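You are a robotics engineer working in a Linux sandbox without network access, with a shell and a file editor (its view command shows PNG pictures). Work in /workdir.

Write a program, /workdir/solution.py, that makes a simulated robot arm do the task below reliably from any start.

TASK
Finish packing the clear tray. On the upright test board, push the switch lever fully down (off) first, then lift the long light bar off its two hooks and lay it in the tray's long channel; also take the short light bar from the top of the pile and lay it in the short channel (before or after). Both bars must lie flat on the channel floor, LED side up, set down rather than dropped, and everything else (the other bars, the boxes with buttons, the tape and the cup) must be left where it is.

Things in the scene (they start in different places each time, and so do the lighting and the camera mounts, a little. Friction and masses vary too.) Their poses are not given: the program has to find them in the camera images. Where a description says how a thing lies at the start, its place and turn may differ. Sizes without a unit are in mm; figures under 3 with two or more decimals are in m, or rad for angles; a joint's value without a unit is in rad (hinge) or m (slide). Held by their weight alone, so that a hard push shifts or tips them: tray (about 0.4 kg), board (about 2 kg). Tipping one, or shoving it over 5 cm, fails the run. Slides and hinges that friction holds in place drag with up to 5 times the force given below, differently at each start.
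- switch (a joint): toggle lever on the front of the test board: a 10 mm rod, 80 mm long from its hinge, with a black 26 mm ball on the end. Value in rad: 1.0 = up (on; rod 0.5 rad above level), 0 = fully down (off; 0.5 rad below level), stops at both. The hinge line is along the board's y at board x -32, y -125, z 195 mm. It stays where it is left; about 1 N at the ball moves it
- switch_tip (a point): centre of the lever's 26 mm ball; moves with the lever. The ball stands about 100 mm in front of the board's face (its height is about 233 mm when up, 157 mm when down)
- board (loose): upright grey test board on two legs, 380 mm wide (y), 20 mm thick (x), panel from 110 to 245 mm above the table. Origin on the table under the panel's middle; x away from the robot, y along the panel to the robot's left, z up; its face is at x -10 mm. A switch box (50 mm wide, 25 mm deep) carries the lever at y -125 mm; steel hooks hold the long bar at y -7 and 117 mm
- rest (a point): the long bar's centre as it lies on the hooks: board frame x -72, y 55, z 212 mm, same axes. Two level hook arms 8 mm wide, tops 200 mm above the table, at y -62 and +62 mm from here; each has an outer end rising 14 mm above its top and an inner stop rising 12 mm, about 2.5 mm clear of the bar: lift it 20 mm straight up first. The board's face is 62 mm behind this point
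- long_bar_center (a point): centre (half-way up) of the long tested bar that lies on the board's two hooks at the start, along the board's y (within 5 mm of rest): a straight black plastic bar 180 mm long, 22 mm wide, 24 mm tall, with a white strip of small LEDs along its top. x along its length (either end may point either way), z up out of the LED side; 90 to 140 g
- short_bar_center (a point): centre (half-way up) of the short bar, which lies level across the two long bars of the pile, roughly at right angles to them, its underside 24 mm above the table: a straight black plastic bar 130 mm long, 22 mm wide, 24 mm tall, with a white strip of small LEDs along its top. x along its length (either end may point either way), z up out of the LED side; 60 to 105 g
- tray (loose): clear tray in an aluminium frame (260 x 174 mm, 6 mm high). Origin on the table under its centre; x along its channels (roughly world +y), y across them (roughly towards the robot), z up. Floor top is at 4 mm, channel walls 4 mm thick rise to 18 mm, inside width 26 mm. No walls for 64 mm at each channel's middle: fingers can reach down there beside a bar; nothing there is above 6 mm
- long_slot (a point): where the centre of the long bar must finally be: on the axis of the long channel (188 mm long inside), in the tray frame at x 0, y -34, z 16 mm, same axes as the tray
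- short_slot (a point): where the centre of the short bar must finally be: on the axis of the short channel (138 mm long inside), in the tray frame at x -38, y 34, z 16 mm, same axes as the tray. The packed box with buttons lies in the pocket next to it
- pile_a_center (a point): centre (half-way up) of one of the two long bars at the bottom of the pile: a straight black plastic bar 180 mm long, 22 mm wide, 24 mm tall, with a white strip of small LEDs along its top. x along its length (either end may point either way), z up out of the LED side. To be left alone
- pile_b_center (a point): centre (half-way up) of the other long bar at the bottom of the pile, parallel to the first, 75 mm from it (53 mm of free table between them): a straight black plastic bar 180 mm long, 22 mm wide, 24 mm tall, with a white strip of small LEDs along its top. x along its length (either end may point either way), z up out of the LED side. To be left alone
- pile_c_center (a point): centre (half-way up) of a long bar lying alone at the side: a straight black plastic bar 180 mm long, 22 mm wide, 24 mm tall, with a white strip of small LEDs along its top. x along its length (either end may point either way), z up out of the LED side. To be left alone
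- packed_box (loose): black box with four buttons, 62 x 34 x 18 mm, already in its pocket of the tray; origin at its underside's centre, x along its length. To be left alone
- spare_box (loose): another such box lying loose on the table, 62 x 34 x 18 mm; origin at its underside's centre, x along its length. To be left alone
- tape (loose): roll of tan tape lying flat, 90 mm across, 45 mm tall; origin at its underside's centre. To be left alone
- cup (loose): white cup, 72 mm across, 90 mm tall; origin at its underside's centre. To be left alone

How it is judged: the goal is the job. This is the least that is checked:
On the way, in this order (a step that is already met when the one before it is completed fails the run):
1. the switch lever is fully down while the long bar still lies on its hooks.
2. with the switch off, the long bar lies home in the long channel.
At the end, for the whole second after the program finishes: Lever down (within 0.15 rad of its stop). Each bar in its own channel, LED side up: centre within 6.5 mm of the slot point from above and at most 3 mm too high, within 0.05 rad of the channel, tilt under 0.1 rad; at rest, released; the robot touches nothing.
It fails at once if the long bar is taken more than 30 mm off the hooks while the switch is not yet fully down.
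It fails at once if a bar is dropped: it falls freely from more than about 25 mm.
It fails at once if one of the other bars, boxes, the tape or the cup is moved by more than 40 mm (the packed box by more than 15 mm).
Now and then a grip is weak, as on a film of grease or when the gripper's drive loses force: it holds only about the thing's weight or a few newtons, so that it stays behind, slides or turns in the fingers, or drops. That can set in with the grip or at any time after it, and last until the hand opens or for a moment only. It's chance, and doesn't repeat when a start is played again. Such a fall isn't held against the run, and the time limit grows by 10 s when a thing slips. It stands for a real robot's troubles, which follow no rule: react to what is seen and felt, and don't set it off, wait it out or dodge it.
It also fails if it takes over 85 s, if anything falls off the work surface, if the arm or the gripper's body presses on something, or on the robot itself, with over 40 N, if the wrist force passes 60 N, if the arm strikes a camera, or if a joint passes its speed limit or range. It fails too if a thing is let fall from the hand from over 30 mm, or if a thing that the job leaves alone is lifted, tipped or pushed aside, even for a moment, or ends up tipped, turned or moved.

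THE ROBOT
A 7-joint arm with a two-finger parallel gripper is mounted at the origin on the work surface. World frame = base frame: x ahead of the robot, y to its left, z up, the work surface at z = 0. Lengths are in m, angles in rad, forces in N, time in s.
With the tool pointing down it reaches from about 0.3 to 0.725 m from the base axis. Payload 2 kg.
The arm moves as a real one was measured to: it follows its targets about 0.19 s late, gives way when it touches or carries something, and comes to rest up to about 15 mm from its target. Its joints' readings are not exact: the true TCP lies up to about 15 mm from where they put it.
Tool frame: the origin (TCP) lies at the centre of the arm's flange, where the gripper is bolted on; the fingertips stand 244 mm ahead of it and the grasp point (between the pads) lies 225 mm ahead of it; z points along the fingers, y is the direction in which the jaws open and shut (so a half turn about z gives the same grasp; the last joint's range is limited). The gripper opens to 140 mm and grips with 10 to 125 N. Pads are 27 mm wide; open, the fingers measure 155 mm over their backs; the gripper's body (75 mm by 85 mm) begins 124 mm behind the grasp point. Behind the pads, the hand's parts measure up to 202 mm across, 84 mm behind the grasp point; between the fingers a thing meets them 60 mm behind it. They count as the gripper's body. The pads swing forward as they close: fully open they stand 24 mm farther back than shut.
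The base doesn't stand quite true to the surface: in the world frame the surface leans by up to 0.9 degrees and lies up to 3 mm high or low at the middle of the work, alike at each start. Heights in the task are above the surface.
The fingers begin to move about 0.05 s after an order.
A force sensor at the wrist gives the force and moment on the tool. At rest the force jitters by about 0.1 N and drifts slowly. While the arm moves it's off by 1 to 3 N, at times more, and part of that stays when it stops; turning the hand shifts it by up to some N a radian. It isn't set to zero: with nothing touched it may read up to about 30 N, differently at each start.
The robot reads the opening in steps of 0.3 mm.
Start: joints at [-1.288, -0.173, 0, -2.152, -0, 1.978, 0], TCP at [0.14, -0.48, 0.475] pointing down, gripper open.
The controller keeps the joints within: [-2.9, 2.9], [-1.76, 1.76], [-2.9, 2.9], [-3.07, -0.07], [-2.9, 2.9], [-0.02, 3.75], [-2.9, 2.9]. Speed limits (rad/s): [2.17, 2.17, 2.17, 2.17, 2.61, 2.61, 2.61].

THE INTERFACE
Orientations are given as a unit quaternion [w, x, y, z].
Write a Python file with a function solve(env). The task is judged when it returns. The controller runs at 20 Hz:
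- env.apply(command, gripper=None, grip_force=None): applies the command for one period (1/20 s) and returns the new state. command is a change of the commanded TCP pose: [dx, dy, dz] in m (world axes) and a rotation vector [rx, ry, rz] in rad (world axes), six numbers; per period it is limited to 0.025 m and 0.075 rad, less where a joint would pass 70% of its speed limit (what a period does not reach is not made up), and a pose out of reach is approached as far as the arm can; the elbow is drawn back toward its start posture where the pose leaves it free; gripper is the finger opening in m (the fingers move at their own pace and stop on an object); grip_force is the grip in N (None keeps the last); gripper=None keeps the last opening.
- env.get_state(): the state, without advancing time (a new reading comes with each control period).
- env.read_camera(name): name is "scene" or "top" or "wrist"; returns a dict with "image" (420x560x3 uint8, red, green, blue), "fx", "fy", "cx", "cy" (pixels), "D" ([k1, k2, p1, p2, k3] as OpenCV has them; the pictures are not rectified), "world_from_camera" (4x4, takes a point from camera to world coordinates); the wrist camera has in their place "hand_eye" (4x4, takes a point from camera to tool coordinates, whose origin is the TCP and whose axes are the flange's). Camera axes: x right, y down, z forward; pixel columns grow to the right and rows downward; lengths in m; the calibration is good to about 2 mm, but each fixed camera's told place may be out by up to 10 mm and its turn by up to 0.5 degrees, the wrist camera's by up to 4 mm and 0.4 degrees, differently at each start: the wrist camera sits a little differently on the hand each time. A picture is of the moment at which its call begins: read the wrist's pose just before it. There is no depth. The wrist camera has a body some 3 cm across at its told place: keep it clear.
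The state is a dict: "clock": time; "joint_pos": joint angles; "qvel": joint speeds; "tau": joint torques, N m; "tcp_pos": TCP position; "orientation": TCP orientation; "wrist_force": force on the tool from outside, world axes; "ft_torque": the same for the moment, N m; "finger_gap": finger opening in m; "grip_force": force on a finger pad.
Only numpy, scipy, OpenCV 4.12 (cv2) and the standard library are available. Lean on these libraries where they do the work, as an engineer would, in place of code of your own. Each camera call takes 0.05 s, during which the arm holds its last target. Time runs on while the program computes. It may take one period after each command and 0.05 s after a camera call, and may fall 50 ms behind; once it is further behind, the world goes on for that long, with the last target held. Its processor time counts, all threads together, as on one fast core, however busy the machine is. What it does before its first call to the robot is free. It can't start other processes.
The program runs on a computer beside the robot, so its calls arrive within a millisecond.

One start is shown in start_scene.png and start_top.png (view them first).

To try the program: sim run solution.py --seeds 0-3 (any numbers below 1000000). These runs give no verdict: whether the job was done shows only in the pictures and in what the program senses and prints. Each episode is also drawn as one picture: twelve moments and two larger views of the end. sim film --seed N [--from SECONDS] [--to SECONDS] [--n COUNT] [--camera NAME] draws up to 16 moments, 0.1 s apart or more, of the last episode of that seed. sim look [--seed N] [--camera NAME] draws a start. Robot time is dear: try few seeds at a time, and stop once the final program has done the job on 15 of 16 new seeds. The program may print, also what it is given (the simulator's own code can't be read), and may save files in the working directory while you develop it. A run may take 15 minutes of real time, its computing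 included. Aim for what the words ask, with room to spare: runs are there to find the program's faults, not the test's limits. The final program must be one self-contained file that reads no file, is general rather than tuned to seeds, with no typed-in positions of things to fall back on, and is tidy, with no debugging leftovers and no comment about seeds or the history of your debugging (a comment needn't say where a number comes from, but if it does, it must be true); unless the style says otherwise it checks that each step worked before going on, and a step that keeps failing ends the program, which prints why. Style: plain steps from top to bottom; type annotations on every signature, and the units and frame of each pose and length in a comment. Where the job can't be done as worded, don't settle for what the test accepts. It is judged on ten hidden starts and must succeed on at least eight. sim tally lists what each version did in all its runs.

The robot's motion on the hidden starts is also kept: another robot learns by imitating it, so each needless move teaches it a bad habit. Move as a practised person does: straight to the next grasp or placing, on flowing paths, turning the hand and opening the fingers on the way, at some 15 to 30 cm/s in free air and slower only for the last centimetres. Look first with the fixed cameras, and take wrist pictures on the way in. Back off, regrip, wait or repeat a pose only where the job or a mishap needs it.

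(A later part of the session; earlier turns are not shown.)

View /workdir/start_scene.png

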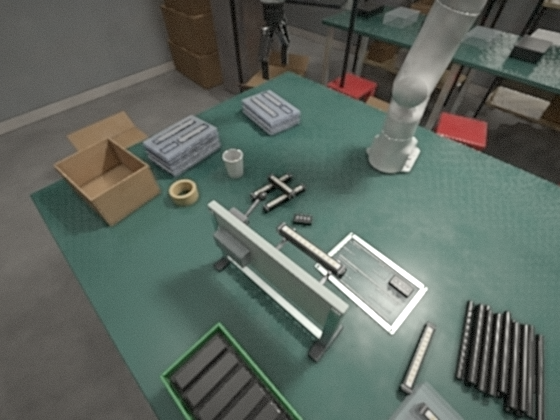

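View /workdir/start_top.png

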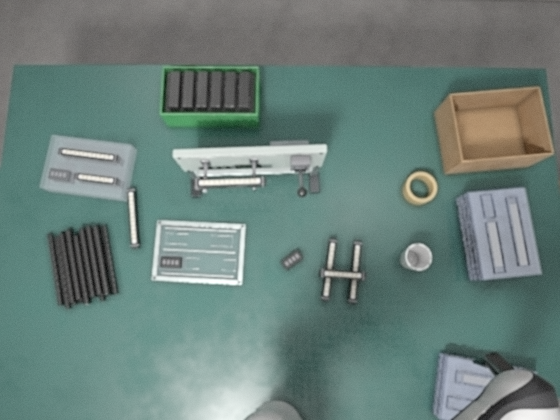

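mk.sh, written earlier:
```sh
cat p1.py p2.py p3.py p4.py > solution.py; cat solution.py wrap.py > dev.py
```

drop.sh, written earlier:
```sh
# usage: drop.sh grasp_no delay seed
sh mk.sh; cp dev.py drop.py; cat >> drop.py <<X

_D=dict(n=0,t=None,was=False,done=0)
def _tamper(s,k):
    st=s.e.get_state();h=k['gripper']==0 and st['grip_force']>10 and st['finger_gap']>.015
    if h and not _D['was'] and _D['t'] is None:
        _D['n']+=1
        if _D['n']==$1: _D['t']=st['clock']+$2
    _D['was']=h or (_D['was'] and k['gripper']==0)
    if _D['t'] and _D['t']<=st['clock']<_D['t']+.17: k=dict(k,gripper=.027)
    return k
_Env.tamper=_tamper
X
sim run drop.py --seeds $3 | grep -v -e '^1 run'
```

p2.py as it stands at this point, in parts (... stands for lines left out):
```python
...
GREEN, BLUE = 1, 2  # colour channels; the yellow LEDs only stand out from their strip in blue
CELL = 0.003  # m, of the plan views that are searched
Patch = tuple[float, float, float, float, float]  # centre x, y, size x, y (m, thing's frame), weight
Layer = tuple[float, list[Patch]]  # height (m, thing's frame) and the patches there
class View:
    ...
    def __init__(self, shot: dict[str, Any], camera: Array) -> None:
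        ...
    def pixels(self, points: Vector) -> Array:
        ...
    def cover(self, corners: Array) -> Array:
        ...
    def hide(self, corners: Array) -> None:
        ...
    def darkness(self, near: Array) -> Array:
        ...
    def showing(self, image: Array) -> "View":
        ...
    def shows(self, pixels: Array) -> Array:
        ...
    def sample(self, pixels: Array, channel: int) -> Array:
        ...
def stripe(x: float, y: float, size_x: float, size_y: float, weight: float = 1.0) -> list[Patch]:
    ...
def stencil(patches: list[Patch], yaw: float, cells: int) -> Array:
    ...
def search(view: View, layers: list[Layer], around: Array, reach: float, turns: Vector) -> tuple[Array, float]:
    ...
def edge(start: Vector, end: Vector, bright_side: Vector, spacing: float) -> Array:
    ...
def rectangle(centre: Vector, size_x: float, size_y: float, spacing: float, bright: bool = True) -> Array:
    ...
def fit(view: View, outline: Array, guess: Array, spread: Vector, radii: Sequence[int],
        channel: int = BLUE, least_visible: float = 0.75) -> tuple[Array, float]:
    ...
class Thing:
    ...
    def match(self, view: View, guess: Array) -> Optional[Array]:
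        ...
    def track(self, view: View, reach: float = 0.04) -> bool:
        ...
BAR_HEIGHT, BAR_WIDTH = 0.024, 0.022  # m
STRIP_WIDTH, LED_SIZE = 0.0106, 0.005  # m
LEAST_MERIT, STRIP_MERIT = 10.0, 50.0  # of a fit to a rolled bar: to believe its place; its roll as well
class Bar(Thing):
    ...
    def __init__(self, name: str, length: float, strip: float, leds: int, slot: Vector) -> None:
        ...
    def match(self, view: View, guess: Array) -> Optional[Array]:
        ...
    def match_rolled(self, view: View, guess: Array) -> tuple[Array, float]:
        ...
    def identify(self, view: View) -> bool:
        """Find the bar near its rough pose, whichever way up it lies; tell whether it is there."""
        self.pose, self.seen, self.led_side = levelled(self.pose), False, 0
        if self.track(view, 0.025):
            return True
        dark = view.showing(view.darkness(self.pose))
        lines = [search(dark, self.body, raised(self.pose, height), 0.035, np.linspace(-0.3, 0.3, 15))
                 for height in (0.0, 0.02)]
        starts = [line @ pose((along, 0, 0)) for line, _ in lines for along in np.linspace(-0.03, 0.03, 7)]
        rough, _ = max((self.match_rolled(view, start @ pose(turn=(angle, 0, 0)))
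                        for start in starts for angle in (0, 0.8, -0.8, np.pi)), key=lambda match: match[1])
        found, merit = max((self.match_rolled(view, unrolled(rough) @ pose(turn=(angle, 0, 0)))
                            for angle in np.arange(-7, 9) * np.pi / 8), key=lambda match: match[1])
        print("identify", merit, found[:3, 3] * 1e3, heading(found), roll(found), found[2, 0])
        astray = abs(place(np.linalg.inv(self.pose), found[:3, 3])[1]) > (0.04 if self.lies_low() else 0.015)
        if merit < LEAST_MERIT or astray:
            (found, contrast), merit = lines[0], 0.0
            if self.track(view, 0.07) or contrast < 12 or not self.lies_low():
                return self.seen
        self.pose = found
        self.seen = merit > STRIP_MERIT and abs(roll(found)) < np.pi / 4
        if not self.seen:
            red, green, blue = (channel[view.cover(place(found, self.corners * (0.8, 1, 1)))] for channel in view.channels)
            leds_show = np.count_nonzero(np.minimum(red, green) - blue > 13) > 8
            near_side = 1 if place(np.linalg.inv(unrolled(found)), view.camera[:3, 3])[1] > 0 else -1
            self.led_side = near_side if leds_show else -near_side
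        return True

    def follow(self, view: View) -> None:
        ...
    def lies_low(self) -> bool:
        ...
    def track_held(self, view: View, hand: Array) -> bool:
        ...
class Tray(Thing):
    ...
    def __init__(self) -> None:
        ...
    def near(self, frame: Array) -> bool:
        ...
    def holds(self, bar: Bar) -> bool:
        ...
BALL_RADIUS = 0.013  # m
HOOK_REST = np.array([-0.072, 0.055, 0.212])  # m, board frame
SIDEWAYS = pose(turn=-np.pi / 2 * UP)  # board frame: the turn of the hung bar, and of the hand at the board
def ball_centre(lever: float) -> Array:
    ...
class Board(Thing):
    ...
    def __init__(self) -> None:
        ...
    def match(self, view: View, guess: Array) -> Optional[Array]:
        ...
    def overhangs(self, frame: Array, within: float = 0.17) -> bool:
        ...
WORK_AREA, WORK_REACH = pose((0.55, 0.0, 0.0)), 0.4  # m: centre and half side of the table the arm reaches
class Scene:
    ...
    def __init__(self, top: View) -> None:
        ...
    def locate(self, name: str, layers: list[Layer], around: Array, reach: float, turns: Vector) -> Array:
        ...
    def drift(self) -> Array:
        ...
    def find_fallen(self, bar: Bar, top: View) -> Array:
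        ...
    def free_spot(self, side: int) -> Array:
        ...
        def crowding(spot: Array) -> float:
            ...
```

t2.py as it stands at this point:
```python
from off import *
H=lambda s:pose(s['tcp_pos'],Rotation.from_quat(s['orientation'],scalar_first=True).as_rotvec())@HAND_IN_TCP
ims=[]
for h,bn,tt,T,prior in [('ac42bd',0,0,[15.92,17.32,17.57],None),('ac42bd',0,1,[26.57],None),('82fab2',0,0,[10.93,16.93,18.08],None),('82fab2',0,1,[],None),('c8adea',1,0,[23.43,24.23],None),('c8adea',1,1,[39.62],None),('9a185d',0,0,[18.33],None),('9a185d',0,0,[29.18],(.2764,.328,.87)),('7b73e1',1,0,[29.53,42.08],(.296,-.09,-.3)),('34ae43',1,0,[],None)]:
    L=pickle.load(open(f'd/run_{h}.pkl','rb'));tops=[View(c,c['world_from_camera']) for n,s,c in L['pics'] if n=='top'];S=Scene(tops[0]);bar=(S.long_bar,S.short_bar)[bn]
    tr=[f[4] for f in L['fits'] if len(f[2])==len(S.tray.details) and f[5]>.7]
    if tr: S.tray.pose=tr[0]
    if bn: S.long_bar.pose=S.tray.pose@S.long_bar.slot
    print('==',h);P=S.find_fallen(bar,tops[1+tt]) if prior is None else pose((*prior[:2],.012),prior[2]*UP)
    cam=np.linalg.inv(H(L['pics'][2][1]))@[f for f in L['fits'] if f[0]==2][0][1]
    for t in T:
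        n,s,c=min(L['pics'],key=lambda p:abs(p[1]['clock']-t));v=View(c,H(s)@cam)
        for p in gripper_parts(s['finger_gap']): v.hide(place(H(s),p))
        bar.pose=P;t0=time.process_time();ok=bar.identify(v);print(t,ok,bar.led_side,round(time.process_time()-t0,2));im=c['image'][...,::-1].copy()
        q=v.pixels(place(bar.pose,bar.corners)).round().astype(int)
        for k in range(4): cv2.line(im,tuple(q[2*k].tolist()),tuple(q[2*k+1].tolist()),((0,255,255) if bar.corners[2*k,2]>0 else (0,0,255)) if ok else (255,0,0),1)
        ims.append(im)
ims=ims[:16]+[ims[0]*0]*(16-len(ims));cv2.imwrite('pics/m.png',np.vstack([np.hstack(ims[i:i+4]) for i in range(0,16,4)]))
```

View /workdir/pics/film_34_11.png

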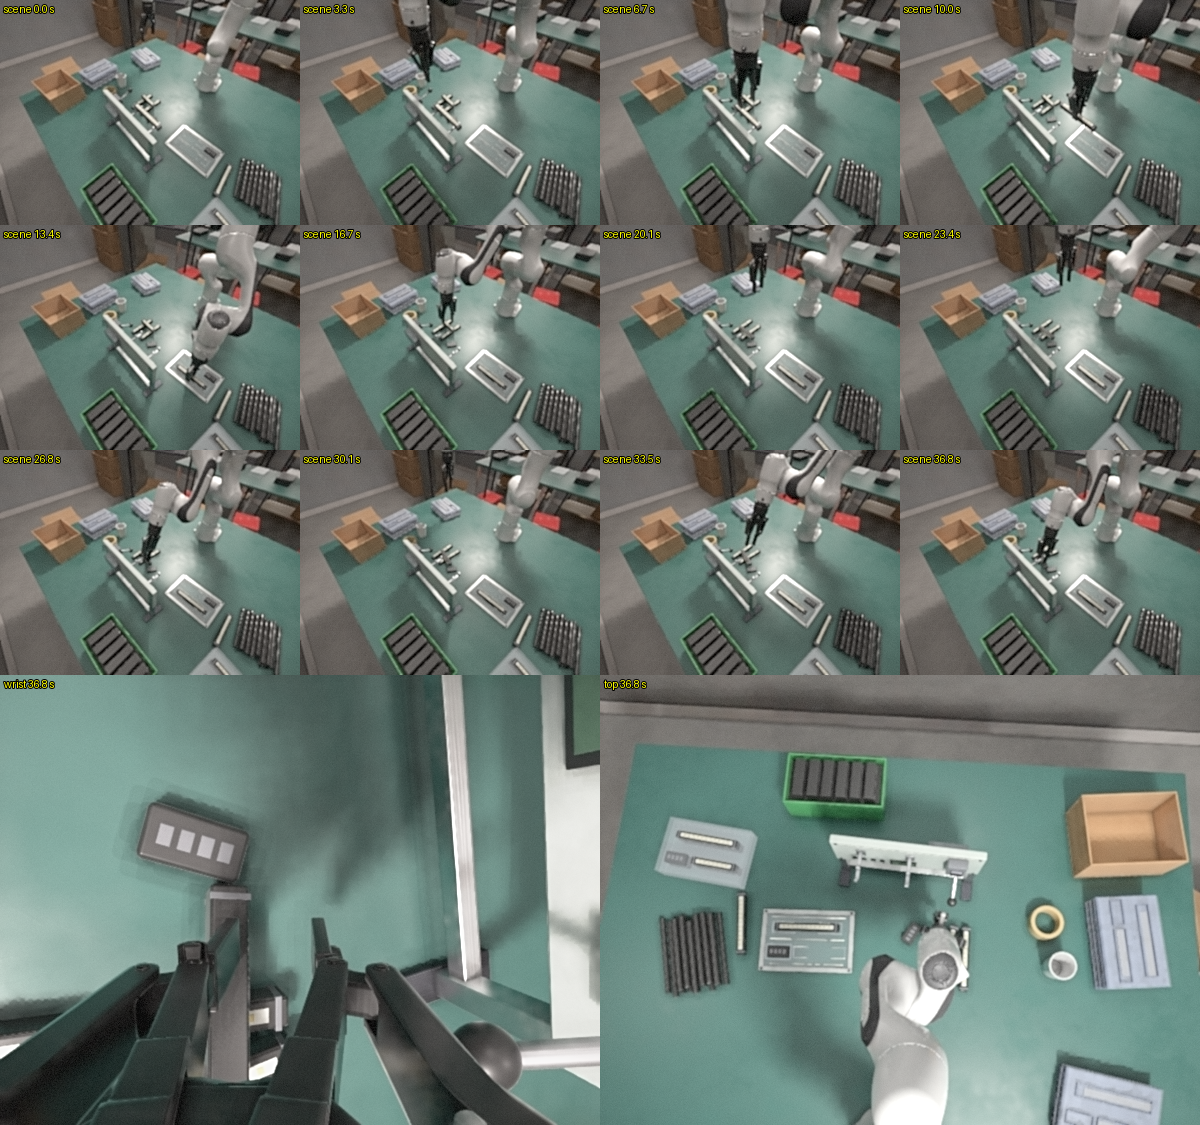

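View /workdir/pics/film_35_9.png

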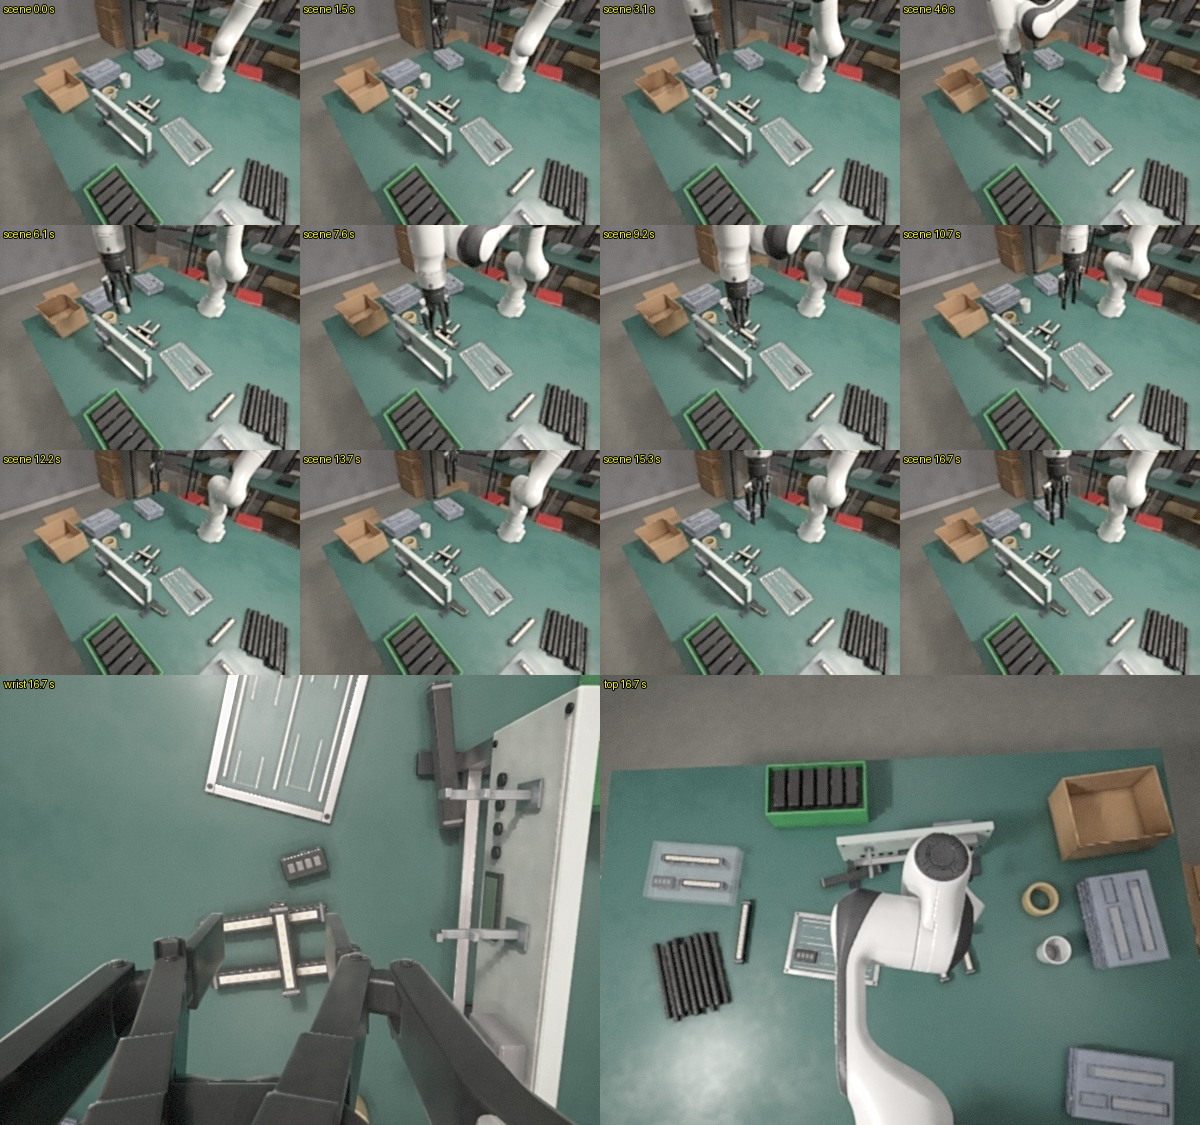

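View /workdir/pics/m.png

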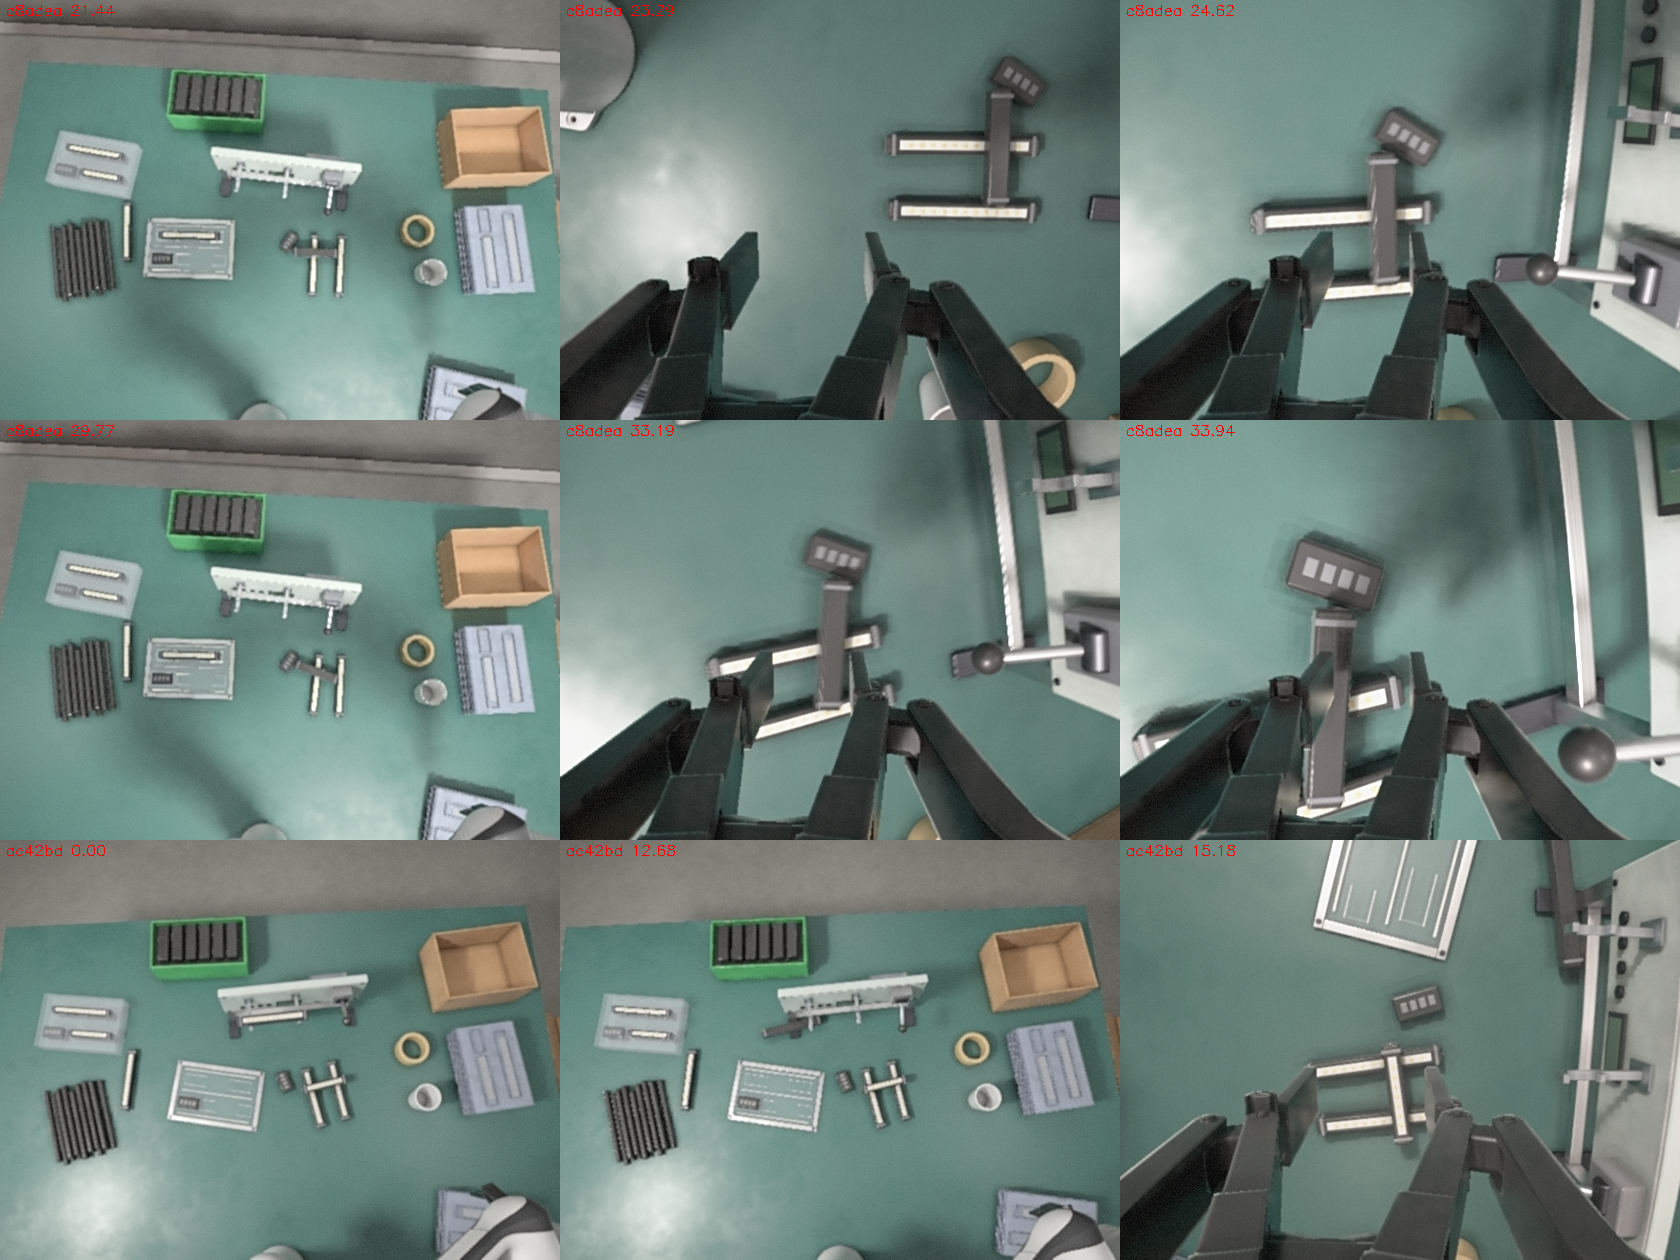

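```bash
cd /workdir && python3 - <<'E'
s=open('p2.py').read()
a=s.index("        dark = view.showing(view.darkness(self.pose))");b=s.index("        rough, _ = max(")
s=s[:a]+'''        line, _ = search(view.showing(view.darkness(self.pose)), self.body, self.pose, 0.035, np.linspace(-0.3, 0.3, 15))
        starts = [frame @ pose((along, 0, 0)) for along in np.linspace(-0.03, 0.03, 7)
                  for frame in (line, self.pose, *(self.pose @ pose((0, y, BAR_HEIGHT)) for y in (-0.01, 0, 0.01)))]
'''+s[b:]
s=s.replace('''            (found, contrast), merit = lines[0], 0.0
            if self.track(view, 0.07) or contrast < 12 or not self.lies_low():
                return self.seen
''','''            return self.track(view, 0.07)
''')
open('p2.py','w').write(s)
s=open('t2.py').read()
a=s.index("for h,bn");b=s.index("    L=pickle")
s=s[:a]+"for h,bn,tt,T,prior in [('c8adea',1,0,[23.29,24.62],None),('c8adea',1,1,[31.7,33.19],None),('9a185d',0,0,[18.33,19.5],None),('9a185d',0,0,[29.18],(.2764,.328,.87)),('7b73e1',1,0,[29.53,42.08],(.296,-.09,-.3))]:\n"+s[b:]
s=s.replace("ims=ims[:16]+[ims[0]*0]*(16-len(ims));cv2.imwrite('pics/m.png',np.vstack([np.hstack(ims[i:i+4]) for i in range(0,16,4)]))","cv2.imwrite('pics/m.png',np.vstack([np.hstack(ims[i:i+3]) for i in range(0,9,3)]))")
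open('t3.py','w').write(s)
E
sh mk.sh; python3 t3.py
```

View /workdir/pics/m.png

```text
== c8adea
fallen 20.56011199951172 [ 508. -120.   12.] 1.56
identify 9.8 [ 516.671 -145.656   53.727] -1.5528866869228641 -2.8777758428055673 0.005108941462473241
23.29 False 0 0.44
identify -2.137500000000001 [ 528.217 -156.416    3.443] -1.7737885861215341 -1.6251187793735793 -0.13835944767543393
24.62 False 0 0.42
== c8adea
fallen 21.060131072998047 [ 511. -117.   12.] 1.3199999999999998
identify -6.200000000000003 [539.37  -88.928  18.019] -1.6893106287222777 2.377327359529281 0.0209139636858827
31.7 False 0 0.44
identify -4.885714285714285 [554.701 -91.157  -8.932] -1.76549292738317 -1.554298512098402 -0.1125894499992796
33.19 False 0 0.43
== 9a185d
fallen 16.498210906982422 [358. 195.  12.] 0.72
identify 4.399999999999996 [367.097 189.206 -17.377] 0.5055001443710195 -0.12913626418950105 0.05465446326524909
18.33 False 0 0.47
identify 18.949999999999996 [368.782 203.604  -0.407] 0.47522228764433877 -1.6272765994853429 0.0569260956668343
19.5 True -1 0.47
== 9a185d
identify 46.45 [278.161 325.904   7.935] 0.897122626492026 1.5087358302878846 0.018042766198281424
29.18 True -1 0.45
== 7b73e1
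identify 24.176811594202896 [ 303.466 -102.236   16.58 ] -0.39067090704312857 2.40255923135172 -0.076262210444876
29.53 True -1 0.42
identify 11.799999999999999 [299.376 -85.969  37.159] -0.2926074964707029 -1.252457118088688 0.04978738848616754
42.08 True 1 0.43
```

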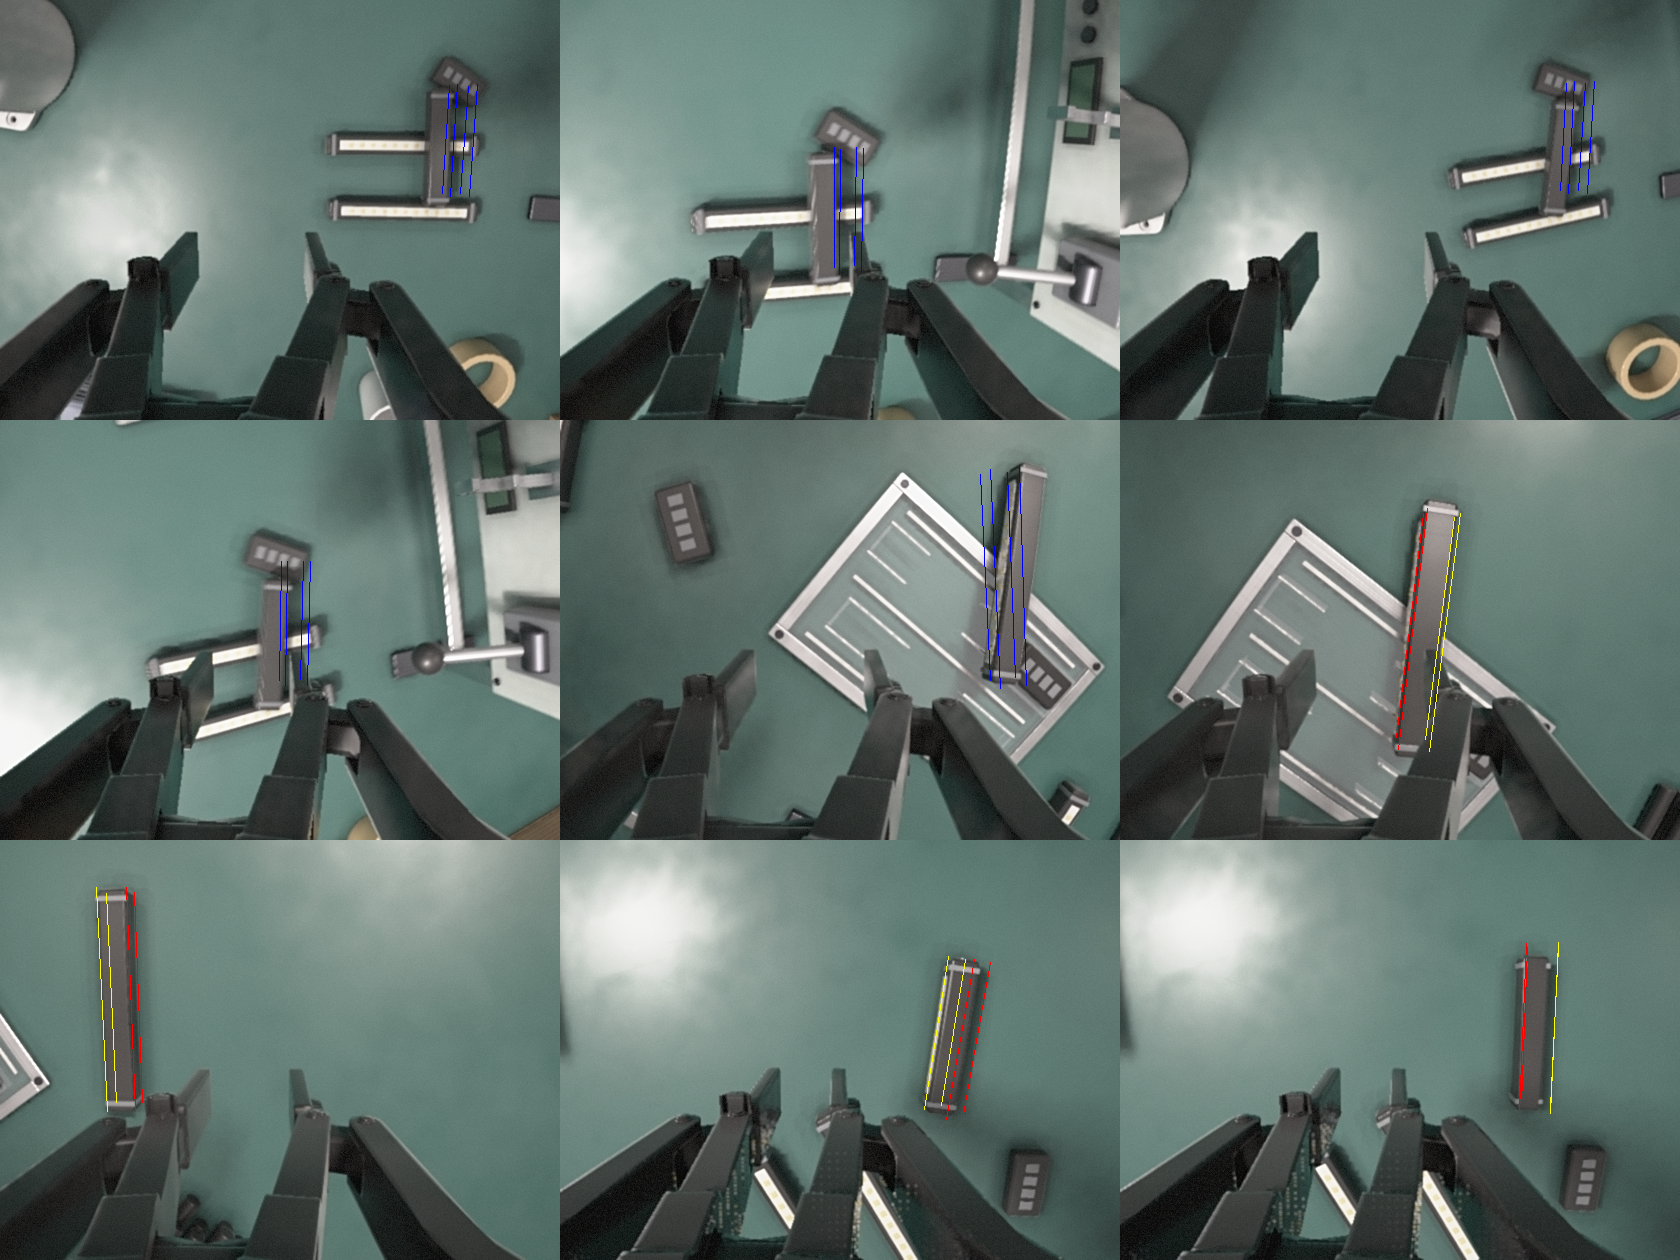

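```bash
cd /workdir && python3 - <<'E'
s=open('p2.py').read()
a=s.index("        line, _ = search(view.showing(view.darkness");b=s.index("        rough, _ = max(")
s=s[:a]+'''        lines = [search(view.showing(dark), self.body, raised(self.pose, height), 0.04, np.linspace(-0.3, 0.3, 15))[0]
                 for dark in (view.darkness(self.pose), -view.channels[GREEN].clip(max=130)) for height in (0.0, 0.02)]
        starts = [line @ pose((along, 0, 0)) for line in lines for along in np.linspace(-0.03, 0.03, 7)]
        print([l[:3,3]*1e3 for l in lines])
'''+s[b:]
open('p2.py','w').write(s)
E
sh mk.sh; python3 t3.py
```

View /workdir/pics/m.png

```text
== c8adea
fallen 20.56011199951172 [ 508. -120.   12.] 1.56
[array([499.24 , -84.901,   8.588]), array([517.24 , -90.901,  28.588]), array([ 532.24 , -138.901,    8.588]), array([ 523.24 , -135.901,   28.588])]
identify 9.8 [ 535.911 -155.378   12.882] -1.5616172780159936 2.280638964325044 0.06471676707347229
23.29 False 0 0.41
[array([ 526.24 , -156.901,    8.588]), array([ 520.24 , -150.901,   28.588]), array([ 532.24 , -111.901,    8.588]), array([523.24 , -84.901,  28.588])]
identify 4.3846153846153815 [ 524.053 -150.936   19.553] -1.7465660581668154 3.0429933757337584 -0.225648661208329
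24.62 False 0 0.42
== c8adea
fallen 21.060131072998047 [ 511. -117.   12.] 1.3199999999999998
[array([ 529.24 , -159.901,    8.588]), array([ 520.24 , -159.901,   28.588]), array([ 535.24 , -141.901,    8.588]), array([ 526.24 , -135.901,   28.588])]
identify -0.20000000000000062 [ 542.385 -172.062  -15.552] -1.7219571727309353 3.138834678466376 -0.33771004193354387
31.7 False 0 0.4
[array([547.24 , -87.901,   8.588]), array([535.24 , -81.901,  28.588]), array([544.24 , -99.901,   8.588]), array([ 529.24 , -123.901,   28.588])]
identify -4.885714285714285 [554.701 -91.157  -8.932] -1.76549292738317 -1.554298512098402 -0.1125894499992796
33.19 False 0 0.41
== 9a185d
fallen 16.498210906982422 [358. 195.  12.] 0.72
[array([373.368, 187.868,  10.574]), array([376.368, 181.868,  30.574]), array([373.368, 187.868,  10.574]), array([379.368, 181.868,  30.574])]
identify 4.399999999999996 [367.097 189.206 -17.377] 0.5055001443710195 -0.12913626418950105 0.05465446326524909
18.33 False 0 0.45
[array([382.368, 193.868,  10.574]), array([373.368, 187.868,  30.574]), array([397.368, 223.868,  10.574]), array([394.368, 217.868,  30.574])]
identify -5.3 [365.148 174.364 -10.002] 0.48084634447768343 2.7911282697156046 -0.08093584538366594
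19.5 False 0 0.45
== 9a185d
[array([270.4, 325. ,  12. ]), array([261.4, 325. ,  32. ]), array([267.4, 325. ,  12. ]), array([258.4, 322. ,  32. ])]
identify 46.45 [278.08  326.054   8.357] 0.8967011713059022 1.506086648059666 0.01682111944489081
29.18 True -1 0.4
== 7b73e1
[array([308., -99.,  12.]), array([ 302., -102.,   32.]), array([308., -99.,  12.]), array([ 302., -102.,   32.])]
identify 24.176811594202896 [ 303.466 -102.236   16.58 ] -0.39067090704312857 2.40255923135172 -0.076262210444876
29.53 True -1 0.38
[array([329., -87.,  12.]), array([314., -93.,  32.]), array([308., -78.,  12.]), array([308., -87.,  32.])]
identify 23.799999999999994 [306.066 -87.872  12.143] -0.30406851451832456 -0.19850626310291847 0.037146308046474924
42.08 True 1 0.37
```

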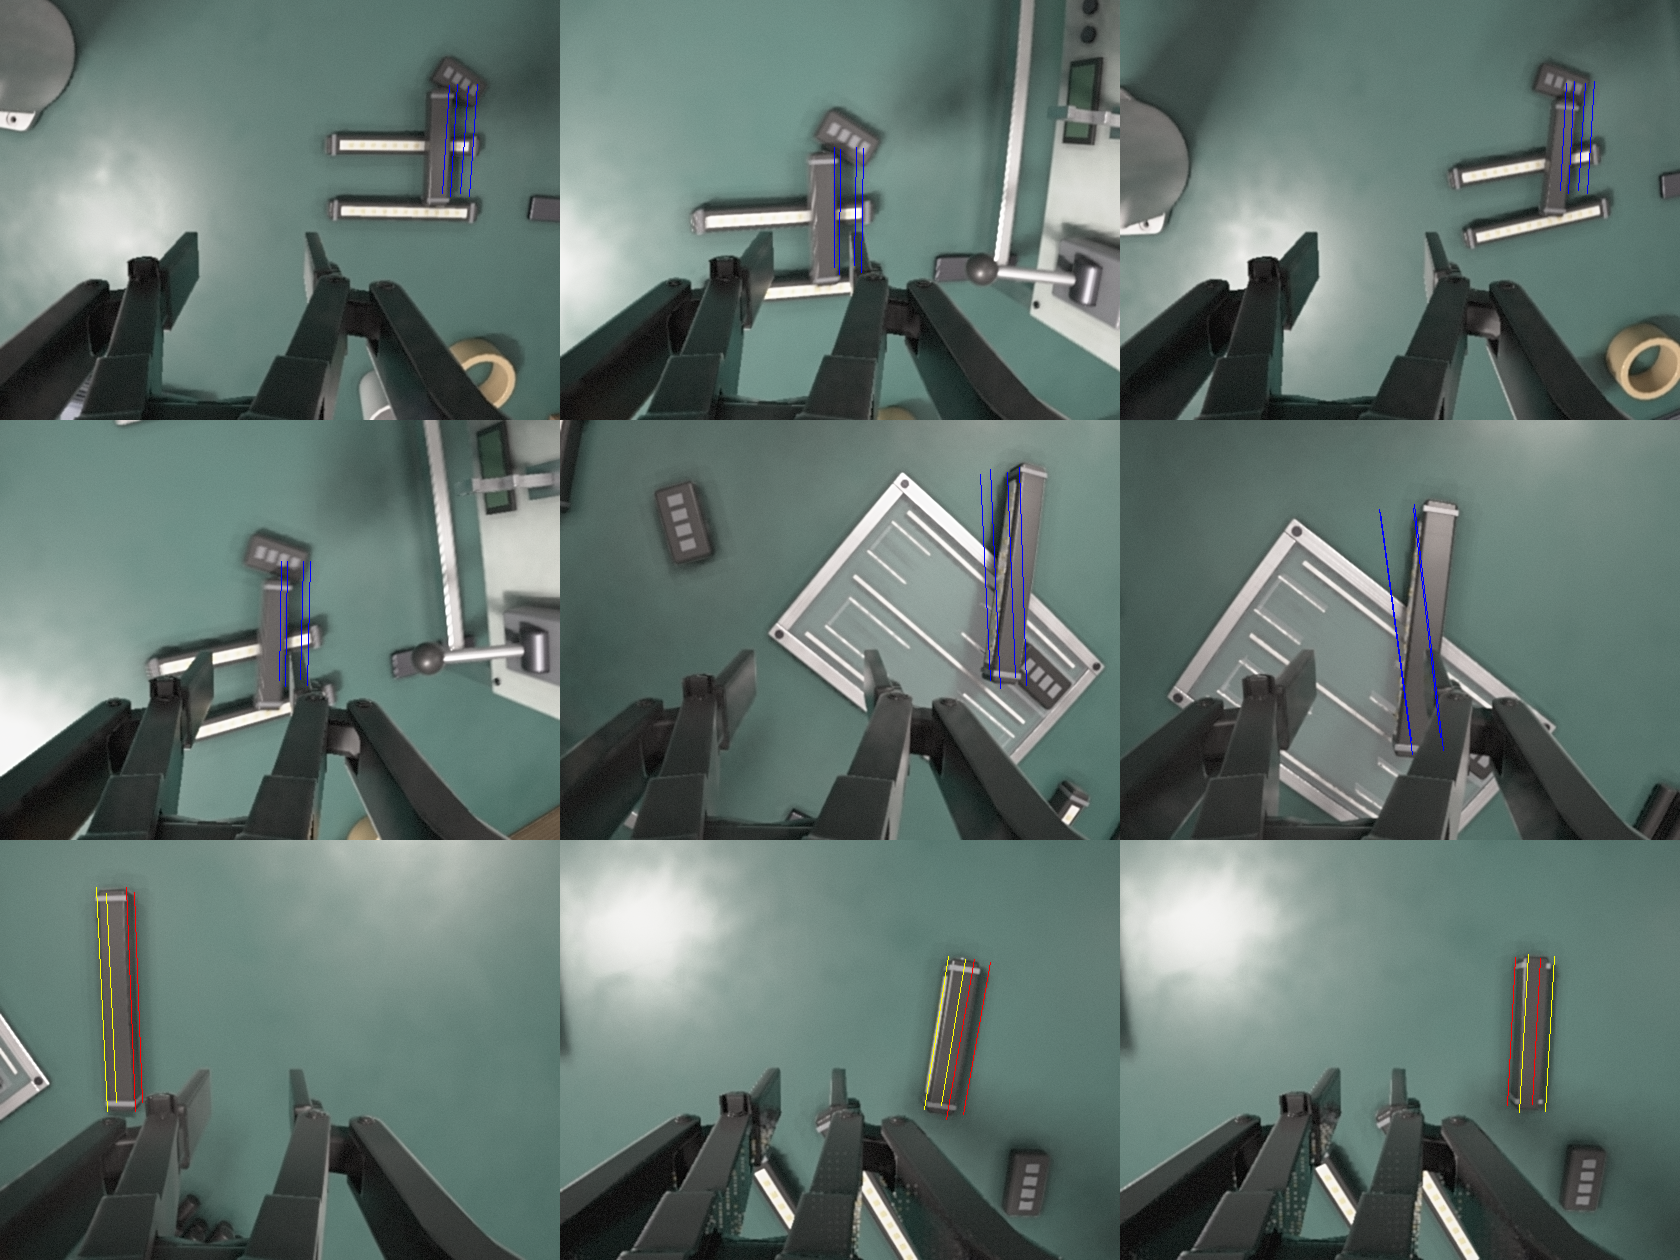

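```bash
cd /workdir && python3 - <<'E'
s=open('p2.py').read()
a=s.index("        lines = [search(view.showing(dark)");b=s.index("        rough, _ = max(")
s=s[:a]+'''        bands = [search(view.showing(dark), self.body, raised(self.pose, height), 0.04, np.linspace(-0.3, 0.3, 15))
                 for height in (0.0, 0.02) for dark in (view.darkness(self.pose), -view.channels[GREEN].clip(max=130))]
        starts = [band @ pose((along, 0, 0)) for band, _ in bands for along in np.linspace(-0.03, 0.03, 7)]
'''+s[b:]
s=s.replace('''            return self.track(view, 0.07)
''','''            (found, contrast), (other, _), merit = *bands[:2], 0.0
            distinct = contrast > 12 and ground_distance(found, other) < 0.005 and self.lies_low()
            if self.track(view, 0.07) or not distinct:
                return self.seen
''')
open('p2.py','w').write(s)
E
sh mk.sh; python3 t3.py | grep -v identify; sh drop.sh 1 2.2 6; sh drop.sh 2 0.3 12;  sh drop.sh 2 1.6 13
```

```text
== c8adea
fallen 20.56011199951172 [ 508. -120.   12.] 1.56
23.29 False 0 0.38
24.62 False 0 0.37
== c8adea
fallen 21.060131072998047 [ 511. -117.   12.] 1.3199999999999998
31.7 False 0 0.37
33.19 False 0 0.37
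== 9a185d
fallen 16.498210906982422 [358. 195.  12.] 0.72
18.33 True -1 0.41
19.5 False 0 0.44
== 9a185d
29.18 True -1 0.4
== 7b73e1
29.53 True -1 0.38
42.08 True 1 0.37
seed 6: ran (23.62 s, 0.22 s of it while the program computed)
  peaks (forces smoothed over 0.04 s; joint_speed as a share of its limit): {'wrist_N': 11.62, 'joint_speed': 0.43}
  printed:
    switch 7.862160038249989 0.0004350752955113446 5.0167
    grasp False [ 0.6 -0.3  0.9 -0.3] 0.019592 8.5167
    the long bar is not in its channel: trying again 11.0167
    grasp False [ 0.8  1.3 -0.3  0.2] 0.019592 16.1167
    enter [ 0.1  0.3 14.2 -0.4] 2.099999999999998
    down 7.491522343321067 [-0.2  0.6  2.2 -0.2] 21.3167 [-0.6 -0.3  6.1] -0.0013651489923068335
    placed True [ 0.5  1.3  0.4  0.  -0.   2.1]
    log 9a185d t 22.3167
seed 6 drawn, picture: /workdir/pics/film_36_6.png
seed 12: ran (24.55 s, 0.3 s of it while the program computed)
  peaks (forces smoothed over 0.04 s; joint_speed as a share of its limit): {'wrist_N': 11.25, 'joint_speed': 0.36}
  printed:
    switch 7.427487308485981 -0.005928011092707991 5.475
    grasp False [ 3.   0.5  1.3 -3.3] 0.019592 8.975
    enter [ 1.5 -0.  14.   1.6] 2.4000000000000004
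    down 4.878184884084892 [ 0.9  0.7  0.4 -1.1] 13.825 [-3.5 -0.2  5.4] -0.010852064505057333
    placed True [ 0.5  1.2  0.3 -0.  -0.   2.5]
    grasp False [0.  1.4 0.4 0.4] 0.019275999999999998 18.225
    enter [ 0.6 -0.2 14.8 -0.4] 1.1999999999999993
    down 3.9535612736565215 [ 0.3  0.1 -0.3 -0.4] 22.175 [  1.    0.1 -11.3] -8.893383089762387e-05
    placed True [ 0.6 -0.9 -0.7  0.  -0.   4.8]
    log e759e1 t 23.175
seed 12 drawn, picture: /workdir/pics/film_37_12.png
seed 13: ran (34.2 s, 0.3 s of it while the program computed)
  peaks (forces smoothed over 0.04 s; joint_speed as a share of its limit): {'wrist_N': 12.1, 'joint_speed': 0.41}
  printed:
    switch 7.994154387024345 0.0010466466430511523 5.1583
    grasp False [ 0.9  0.2  1.6 -6.1] 0.019592 8.6583
    enter [ 1.2  0.5 14.  -0.5] 2.0999999999999996
    down 4.6444171008898225 [ 0.6  0.7  0.2 -0.2] 13.5083 [-1.6 -0.3  5.6] -0.004063246262512536
    placed True [ 0.9  1.5 -0.1  0.  -0.   3.1]
    grasp False [-0.3  1.4  1.7  6.4] 0.019275999999999998 18.4583
    the short bar is not in its channel: trying again 20.3583
    fallen 15.267091751098633 [472. -39.  12.] 1.74
    grasp False [ 0.1  1.2 -0.2  0.4] 0.019592 28.1083
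    enter [ 0.1 -0.8 14.3  0.3] 1.25
    down 9.624732929693915 [ 0.2  0.4  0.2 -0.5] 31.8083 [-0.2 -0.2  5.9] -0.0011443770519213633
    placed True [ 0.8  0.8 -0.9  0.  -0.  -4.2]
    log d27a6c t 32.8083
seed 13 drawn, picture: /workdir/pics/film_38_13.png
```

View /workdir/pics/film_36_6.png

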